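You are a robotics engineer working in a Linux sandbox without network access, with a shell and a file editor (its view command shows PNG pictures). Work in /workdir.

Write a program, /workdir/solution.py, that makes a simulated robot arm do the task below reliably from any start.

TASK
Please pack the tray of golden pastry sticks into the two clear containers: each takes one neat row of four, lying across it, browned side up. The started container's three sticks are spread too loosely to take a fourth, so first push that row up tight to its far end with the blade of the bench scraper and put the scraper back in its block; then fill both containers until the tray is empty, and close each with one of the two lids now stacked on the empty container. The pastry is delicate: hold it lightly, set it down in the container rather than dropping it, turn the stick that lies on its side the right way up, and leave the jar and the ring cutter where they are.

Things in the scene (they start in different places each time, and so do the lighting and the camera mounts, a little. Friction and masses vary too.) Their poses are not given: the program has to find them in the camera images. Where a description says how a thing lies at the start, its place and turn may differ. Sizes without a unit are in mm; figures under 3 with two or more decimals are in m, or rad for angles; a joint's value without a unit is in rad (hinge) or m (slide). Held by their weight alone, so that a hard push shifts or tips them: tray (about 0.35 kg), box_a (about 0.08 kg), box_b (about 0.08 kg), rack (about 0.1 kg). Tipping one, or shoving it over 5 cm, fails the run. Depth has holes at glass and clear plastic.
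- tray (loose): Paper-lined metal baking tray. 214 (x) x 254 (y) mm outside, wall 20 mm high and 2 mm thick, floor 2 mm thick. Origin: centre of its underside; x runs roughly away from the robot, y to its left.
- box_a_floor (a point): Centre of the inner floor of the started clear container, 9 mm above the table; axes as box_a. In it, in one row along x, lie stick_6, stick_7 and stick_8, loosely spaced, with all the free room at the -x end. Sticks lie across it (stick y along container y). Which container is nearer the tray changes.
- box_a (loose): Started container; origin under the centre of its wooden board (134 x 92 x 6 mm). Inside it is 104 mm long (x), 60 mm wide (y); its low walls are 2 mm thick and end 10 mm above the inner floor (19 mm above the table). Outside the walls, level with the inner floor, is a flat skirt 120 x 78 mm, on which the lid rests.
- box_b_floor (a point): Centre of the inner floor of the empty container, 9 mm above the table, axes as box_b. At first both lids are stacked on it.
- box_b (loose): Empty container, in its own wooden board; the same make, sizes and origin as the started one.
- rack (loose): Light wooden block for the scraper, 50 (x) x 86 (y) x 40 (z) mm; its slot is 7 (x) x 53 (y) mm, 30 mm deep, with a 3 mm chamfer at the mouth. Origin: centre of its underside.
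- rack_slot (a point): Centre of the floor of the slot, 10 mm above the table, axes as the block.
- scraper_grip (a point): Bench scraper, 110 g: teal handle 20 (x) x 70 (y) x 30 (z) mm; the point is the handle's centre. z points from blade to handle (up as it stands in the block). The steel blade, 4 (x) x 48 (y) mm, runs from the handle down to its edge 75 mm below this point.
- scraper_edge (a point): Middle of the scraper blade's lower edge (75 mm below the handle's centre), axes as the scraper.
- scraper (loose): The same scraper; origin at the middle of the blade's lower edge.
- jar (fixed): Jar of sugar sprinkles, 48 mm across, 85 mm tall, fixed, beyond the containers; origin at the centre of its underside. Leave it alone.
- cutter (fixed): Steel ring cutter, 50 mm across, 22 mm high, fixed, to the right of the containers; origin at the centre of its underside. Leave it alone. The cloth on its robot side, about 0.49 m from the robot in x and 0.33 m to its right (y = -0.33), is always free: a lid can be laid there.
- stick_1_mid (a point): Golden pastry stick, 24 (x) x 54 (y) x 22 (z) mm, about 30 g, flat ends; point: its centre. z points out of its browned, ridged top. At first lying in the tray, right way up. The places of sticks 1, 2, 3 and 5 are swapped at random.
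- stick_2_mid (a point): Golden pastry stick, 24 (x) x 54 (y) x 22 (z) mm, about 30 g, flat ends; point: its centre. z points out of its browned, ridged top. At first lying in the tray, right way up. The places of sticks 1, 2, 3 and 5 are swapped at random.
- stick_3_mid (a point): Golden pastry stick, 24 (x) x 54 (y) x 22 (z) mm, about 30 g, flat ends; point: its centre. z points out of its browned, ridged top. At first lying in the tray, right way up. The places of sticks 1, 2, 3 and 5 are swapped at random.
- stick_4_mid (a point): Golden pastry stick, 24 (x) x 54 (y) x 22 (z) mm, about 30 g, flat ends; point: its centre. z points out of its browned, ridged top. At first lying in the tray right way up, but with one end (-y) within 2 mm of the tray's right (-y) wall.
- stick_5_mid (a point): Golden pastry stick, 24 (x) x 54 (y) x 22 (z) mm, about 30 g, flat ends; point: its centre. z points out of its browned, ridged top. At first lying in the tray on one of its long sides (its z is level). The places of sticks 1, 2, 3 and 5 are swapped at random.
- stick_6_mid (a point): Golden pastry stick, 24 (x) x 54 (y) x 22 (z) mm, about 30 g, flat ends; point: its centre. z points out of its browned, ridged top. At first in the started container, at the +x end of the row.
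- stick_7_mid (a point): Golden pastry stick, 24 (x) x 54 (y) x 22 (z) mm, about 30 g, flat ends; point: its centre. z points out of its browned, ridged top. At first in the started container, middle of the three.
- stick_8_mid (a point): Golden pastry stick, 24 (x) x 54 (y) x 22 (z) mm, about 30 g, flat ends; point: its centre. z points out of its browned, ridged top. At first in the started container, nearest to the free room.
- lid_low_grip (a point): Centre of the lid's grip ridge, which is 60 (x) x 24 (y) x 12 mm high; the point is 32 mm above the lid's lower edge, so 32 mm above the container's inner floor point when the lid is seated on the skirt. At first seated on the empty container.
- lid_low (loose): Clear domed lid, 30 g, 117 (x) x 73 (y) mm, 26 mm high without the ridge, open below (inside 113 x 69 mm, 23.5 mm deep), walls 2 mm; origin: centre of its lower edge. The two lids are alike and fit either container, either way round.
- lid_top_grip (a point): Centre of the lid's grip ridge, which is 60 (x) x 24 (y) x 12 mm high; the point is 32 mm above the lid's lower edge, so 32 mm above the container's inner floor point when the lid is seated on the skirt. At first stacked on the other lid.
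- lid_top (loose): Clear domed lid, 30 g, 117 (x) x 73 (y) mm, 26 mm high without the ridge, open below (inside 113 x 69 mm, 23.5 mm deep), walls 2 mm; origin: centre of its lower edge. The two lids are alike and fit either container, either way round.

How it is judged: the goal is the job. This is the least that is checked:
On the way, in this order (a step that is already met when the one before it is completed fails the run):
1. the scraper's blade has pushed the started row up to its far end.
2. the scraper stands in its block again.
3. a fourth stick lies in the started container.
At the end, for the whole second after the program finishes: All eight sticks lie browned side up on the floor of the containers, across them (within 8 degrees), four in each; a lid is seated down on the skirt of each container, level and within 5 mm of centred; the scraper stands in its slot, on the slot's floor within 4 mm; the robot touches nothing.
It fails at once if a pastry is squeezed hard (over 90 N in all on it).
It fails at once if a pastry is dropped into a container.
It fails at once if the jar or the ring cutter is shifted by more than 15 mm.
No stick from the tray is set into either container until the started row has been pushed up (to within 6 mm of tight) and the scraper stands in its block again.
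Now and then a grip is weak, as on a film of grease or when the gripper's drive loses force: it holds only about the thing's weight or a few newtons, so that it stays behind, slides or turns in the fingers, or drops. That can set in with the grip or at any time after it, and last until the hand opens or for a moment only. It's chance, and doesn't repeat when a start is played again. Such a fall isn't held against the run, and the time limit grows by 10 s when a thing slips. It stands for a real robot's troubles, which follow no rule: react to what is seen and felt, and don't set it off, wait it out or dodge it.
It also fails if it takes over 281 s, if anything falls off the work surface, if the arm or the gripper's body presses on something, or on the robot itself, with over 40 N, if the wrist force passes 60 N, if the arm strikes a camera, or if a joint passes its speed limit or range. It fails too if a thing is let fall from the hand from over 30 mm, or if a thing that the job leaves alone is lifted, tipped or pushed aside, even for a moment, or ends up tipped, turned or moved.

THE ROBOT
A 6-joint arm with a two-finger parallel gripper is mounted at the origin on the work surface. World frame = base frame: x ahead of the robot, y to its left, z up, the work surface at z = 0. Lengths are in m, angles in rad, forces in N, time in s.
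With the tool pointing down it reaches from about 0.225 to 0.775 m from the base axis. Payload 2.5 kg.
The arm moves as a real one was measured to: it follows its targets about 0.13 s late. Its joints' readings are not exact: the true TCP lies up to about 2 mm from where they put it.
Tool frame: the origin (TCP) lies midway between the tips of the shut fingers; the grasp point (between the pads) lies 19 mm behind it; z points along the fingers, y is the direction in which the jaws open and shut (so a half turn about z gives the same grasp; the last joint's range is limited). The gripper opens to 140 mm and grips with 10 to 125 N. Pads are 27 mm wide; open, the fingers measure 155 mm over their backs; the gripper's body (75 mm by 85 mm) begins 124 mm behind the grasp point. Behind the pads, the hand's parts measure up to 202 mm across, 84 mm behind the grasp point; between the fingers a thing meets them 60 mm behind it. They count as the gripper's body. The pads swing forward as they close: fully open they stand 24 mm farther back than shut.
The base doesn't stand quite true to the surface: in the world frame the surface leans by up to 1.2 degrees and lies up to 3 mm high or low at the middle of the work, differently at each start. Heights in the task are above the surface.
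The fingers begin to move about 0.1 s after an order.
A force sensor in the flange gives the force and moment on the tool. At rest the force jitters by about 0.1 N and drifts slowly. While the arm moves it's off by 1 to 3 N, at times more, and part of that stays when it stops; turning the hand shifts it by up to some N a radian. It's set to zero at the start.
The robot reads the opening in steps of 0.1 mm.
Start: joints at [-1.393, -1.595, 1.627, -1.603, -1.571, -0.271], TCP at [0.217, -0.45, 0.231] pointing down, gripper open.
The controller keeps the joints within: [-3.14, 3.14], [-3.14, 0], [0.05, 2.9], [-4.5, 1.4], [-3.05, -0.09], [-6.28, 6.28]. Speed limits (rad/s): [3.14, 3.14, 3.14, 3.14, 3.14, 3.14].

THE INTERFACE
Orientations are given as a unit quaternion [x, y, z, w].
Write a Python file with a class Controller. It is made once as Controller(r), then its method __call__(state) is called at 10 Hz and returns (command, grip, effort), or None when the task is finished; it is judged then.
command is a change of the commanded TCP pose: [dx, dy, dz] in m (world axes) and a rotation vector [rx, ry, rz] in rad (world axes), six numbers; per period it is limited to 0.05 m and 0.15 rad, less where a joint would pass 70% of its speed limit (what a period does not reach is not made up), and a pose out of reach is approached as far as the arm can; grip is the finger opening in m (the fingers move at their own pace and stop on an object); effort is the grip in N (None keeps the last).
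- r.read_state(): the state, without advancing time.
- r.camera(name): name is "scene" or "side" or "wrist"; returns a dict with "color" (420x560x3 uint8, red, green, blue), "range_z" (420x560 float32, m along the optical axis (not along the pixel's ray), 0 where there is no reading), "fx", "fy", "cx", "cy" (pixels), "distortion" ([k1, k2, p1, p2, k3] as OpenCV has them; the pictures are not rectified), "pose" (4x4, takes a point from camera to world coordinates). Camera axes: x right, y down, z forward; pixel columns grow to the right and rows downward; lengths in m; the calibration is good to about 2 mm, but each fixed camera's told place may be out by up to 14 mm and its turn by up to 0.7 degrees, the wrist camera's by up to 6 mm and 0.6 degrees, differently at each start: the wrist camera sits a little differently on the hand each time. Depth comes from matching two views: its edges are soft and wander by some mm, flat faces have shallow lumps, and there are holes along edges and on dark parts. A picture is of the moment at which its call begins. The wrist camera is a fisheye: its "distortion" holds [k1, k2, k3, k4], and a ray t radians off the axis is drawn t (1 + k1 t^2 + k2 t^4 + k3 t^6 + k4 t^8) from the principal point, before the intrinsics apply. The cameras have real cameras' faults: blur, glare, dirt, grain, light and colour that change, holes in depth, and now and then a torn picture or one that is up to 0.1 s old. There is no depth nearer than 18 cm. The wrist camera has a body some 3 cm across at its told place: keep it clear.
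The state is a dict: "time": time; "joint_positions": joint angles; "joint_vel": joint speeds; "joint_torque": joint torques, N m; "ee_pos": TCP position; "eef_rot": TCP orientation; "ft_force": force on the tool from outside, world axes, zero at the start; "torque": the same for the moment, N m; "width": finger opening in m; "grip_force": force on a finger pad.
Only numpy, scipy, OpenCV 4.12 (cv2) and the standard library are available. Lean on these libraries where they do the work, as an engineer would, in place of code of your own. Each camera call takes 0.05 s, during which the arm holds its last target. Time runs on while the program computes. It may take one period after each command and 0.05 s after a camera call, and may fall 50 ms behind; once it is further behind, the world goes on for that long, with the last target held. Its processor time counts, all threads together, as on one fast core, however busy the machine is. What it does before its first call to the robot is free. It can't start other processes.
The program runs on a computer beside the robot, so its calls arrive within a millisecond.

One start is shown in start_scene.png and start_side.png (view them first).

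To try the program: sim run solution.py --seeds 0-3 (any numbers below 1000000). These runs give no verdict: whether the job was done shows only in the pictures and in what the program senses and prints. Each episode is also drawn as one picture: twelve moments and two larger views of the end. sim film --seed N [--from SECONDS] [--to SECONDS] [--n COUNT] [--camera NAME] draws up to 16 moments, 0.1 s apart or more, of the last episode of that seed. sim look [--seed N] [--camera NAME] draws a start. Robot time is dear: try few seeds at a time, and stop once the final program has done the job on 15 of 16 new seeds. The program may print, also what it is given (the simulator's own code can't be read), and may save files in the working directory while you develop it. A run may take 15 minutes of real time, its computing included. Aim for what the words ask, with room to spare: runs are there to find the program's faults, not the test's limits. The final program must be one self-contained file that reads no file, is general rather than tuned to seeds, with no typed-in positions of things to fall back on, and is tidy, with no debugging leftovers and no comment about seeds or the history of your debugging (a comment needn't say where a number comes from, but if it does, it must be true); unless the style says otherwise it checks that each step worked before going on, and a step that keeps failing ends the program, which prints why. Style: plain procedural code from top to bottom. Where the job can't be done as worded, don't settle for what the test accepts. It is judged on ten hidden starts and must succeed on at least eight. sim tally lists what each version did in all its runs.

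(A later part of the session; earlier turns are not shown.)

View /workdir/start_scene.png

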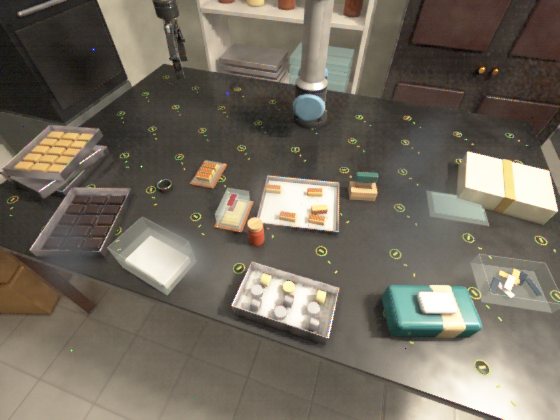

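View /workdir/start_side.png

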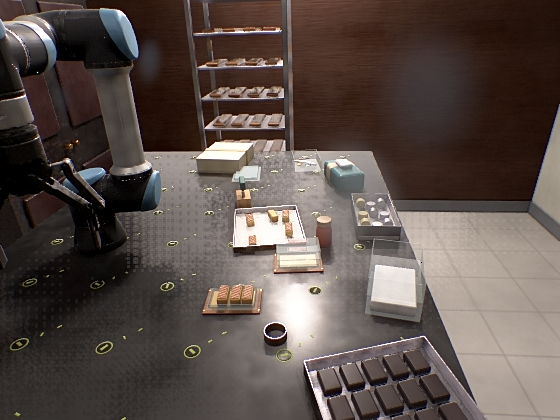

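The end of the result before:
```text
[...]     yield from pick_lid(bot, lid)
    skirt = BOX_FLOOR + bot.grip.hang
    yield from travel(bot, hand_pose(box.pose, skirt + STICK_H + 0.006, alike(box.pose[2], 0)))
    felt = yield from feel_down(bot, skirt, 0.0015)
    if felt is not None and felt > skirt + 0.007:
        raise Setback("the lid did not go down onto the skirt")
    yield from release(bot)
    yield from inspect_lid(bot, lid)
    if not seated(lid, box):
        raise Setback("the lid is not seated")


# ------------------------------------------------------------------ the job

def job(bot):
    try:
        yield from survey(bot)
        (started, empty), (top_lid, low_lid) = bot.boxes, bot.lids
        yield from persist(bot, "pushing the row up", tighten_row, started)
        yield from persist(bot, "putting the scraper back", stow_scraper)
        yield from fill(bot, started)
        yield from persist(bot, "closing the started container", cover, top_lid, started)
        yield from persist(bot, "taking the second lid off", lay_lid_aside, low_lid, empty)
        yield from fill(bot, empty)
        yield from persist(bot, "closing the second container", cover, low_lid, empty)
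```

```bash
cd /workdir && sim run solution.py --seeds 104-107 2>&1 | tail -60; sim tally | tail -2
```

```text
seed 104: ran (164.75 s, 4.4 s of it while the program computed)
  peaks (forces smoothed over 0.04 s; joint_speed as a share of its limit): {'wrist_N': 12.92, 'joint_speed': 0.53}
  printed:
    Both containers are packed and closed after 163 s.
seed 105: ran (171.61 s, 4.21 s of it while the program computed)
  peaks (forces smoothed over 0.04 s; joint_speed as a share of its limit): {'wrist_N': 11.46, 'joint_speed': 0.45}
  printed:
    Both containers are packed and closed after 170 s.
seed 106: ran (169.66 s, 4.71 s of it while the program computed)
  peaks (forces smoothed over 0.04 s; joint_speed as a share of its limit): {'wrist_N': 21.93, 'joint_speed': 0.43}
  printed:
    114 s, packing a stick: it slipped out of the fingers
    Both containers are packed and closed after 168 s.
seed 107: ran (171.87 s, 5.37 s of it while the program computed)
  peaks (forces smoothed over 0.04 s; joint_speed as a share of its limit): {'wrist_N': 12.7, 'joint_speed': 0.43}
  printed:
    Both containers are packed and closed after 170 s.
seed 104 drawn, picture: /workdir/pics/film_33_104.png
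seed 105 drawn, picture: /workdir/pics/film_33_105.png
seed 106 drawn, picture: /workdir/pics/film_33_106.png
seed 107 drawn, picture: /workdir/pics/film_33_107.png
4 run
version 8, dev/_run.py: 3 runs, on seeds 1,30-31; peak wrist force 19 N, highest fall 1 mm, largest shift of a thing to be left alone 0 mm
version 9, solution.py as it stands: 8 runs, on seeds 100-107; peak wrist force 22 N, highest fall 0 mm, largest shift of a thing to be left alone 0 mm
```

View /workdir/pics/film_33_104.png

View /workdir/pics/film_33_105.png

View /workdir/pics/film_33_106.png

View /workdir/pics/film_33_107.png

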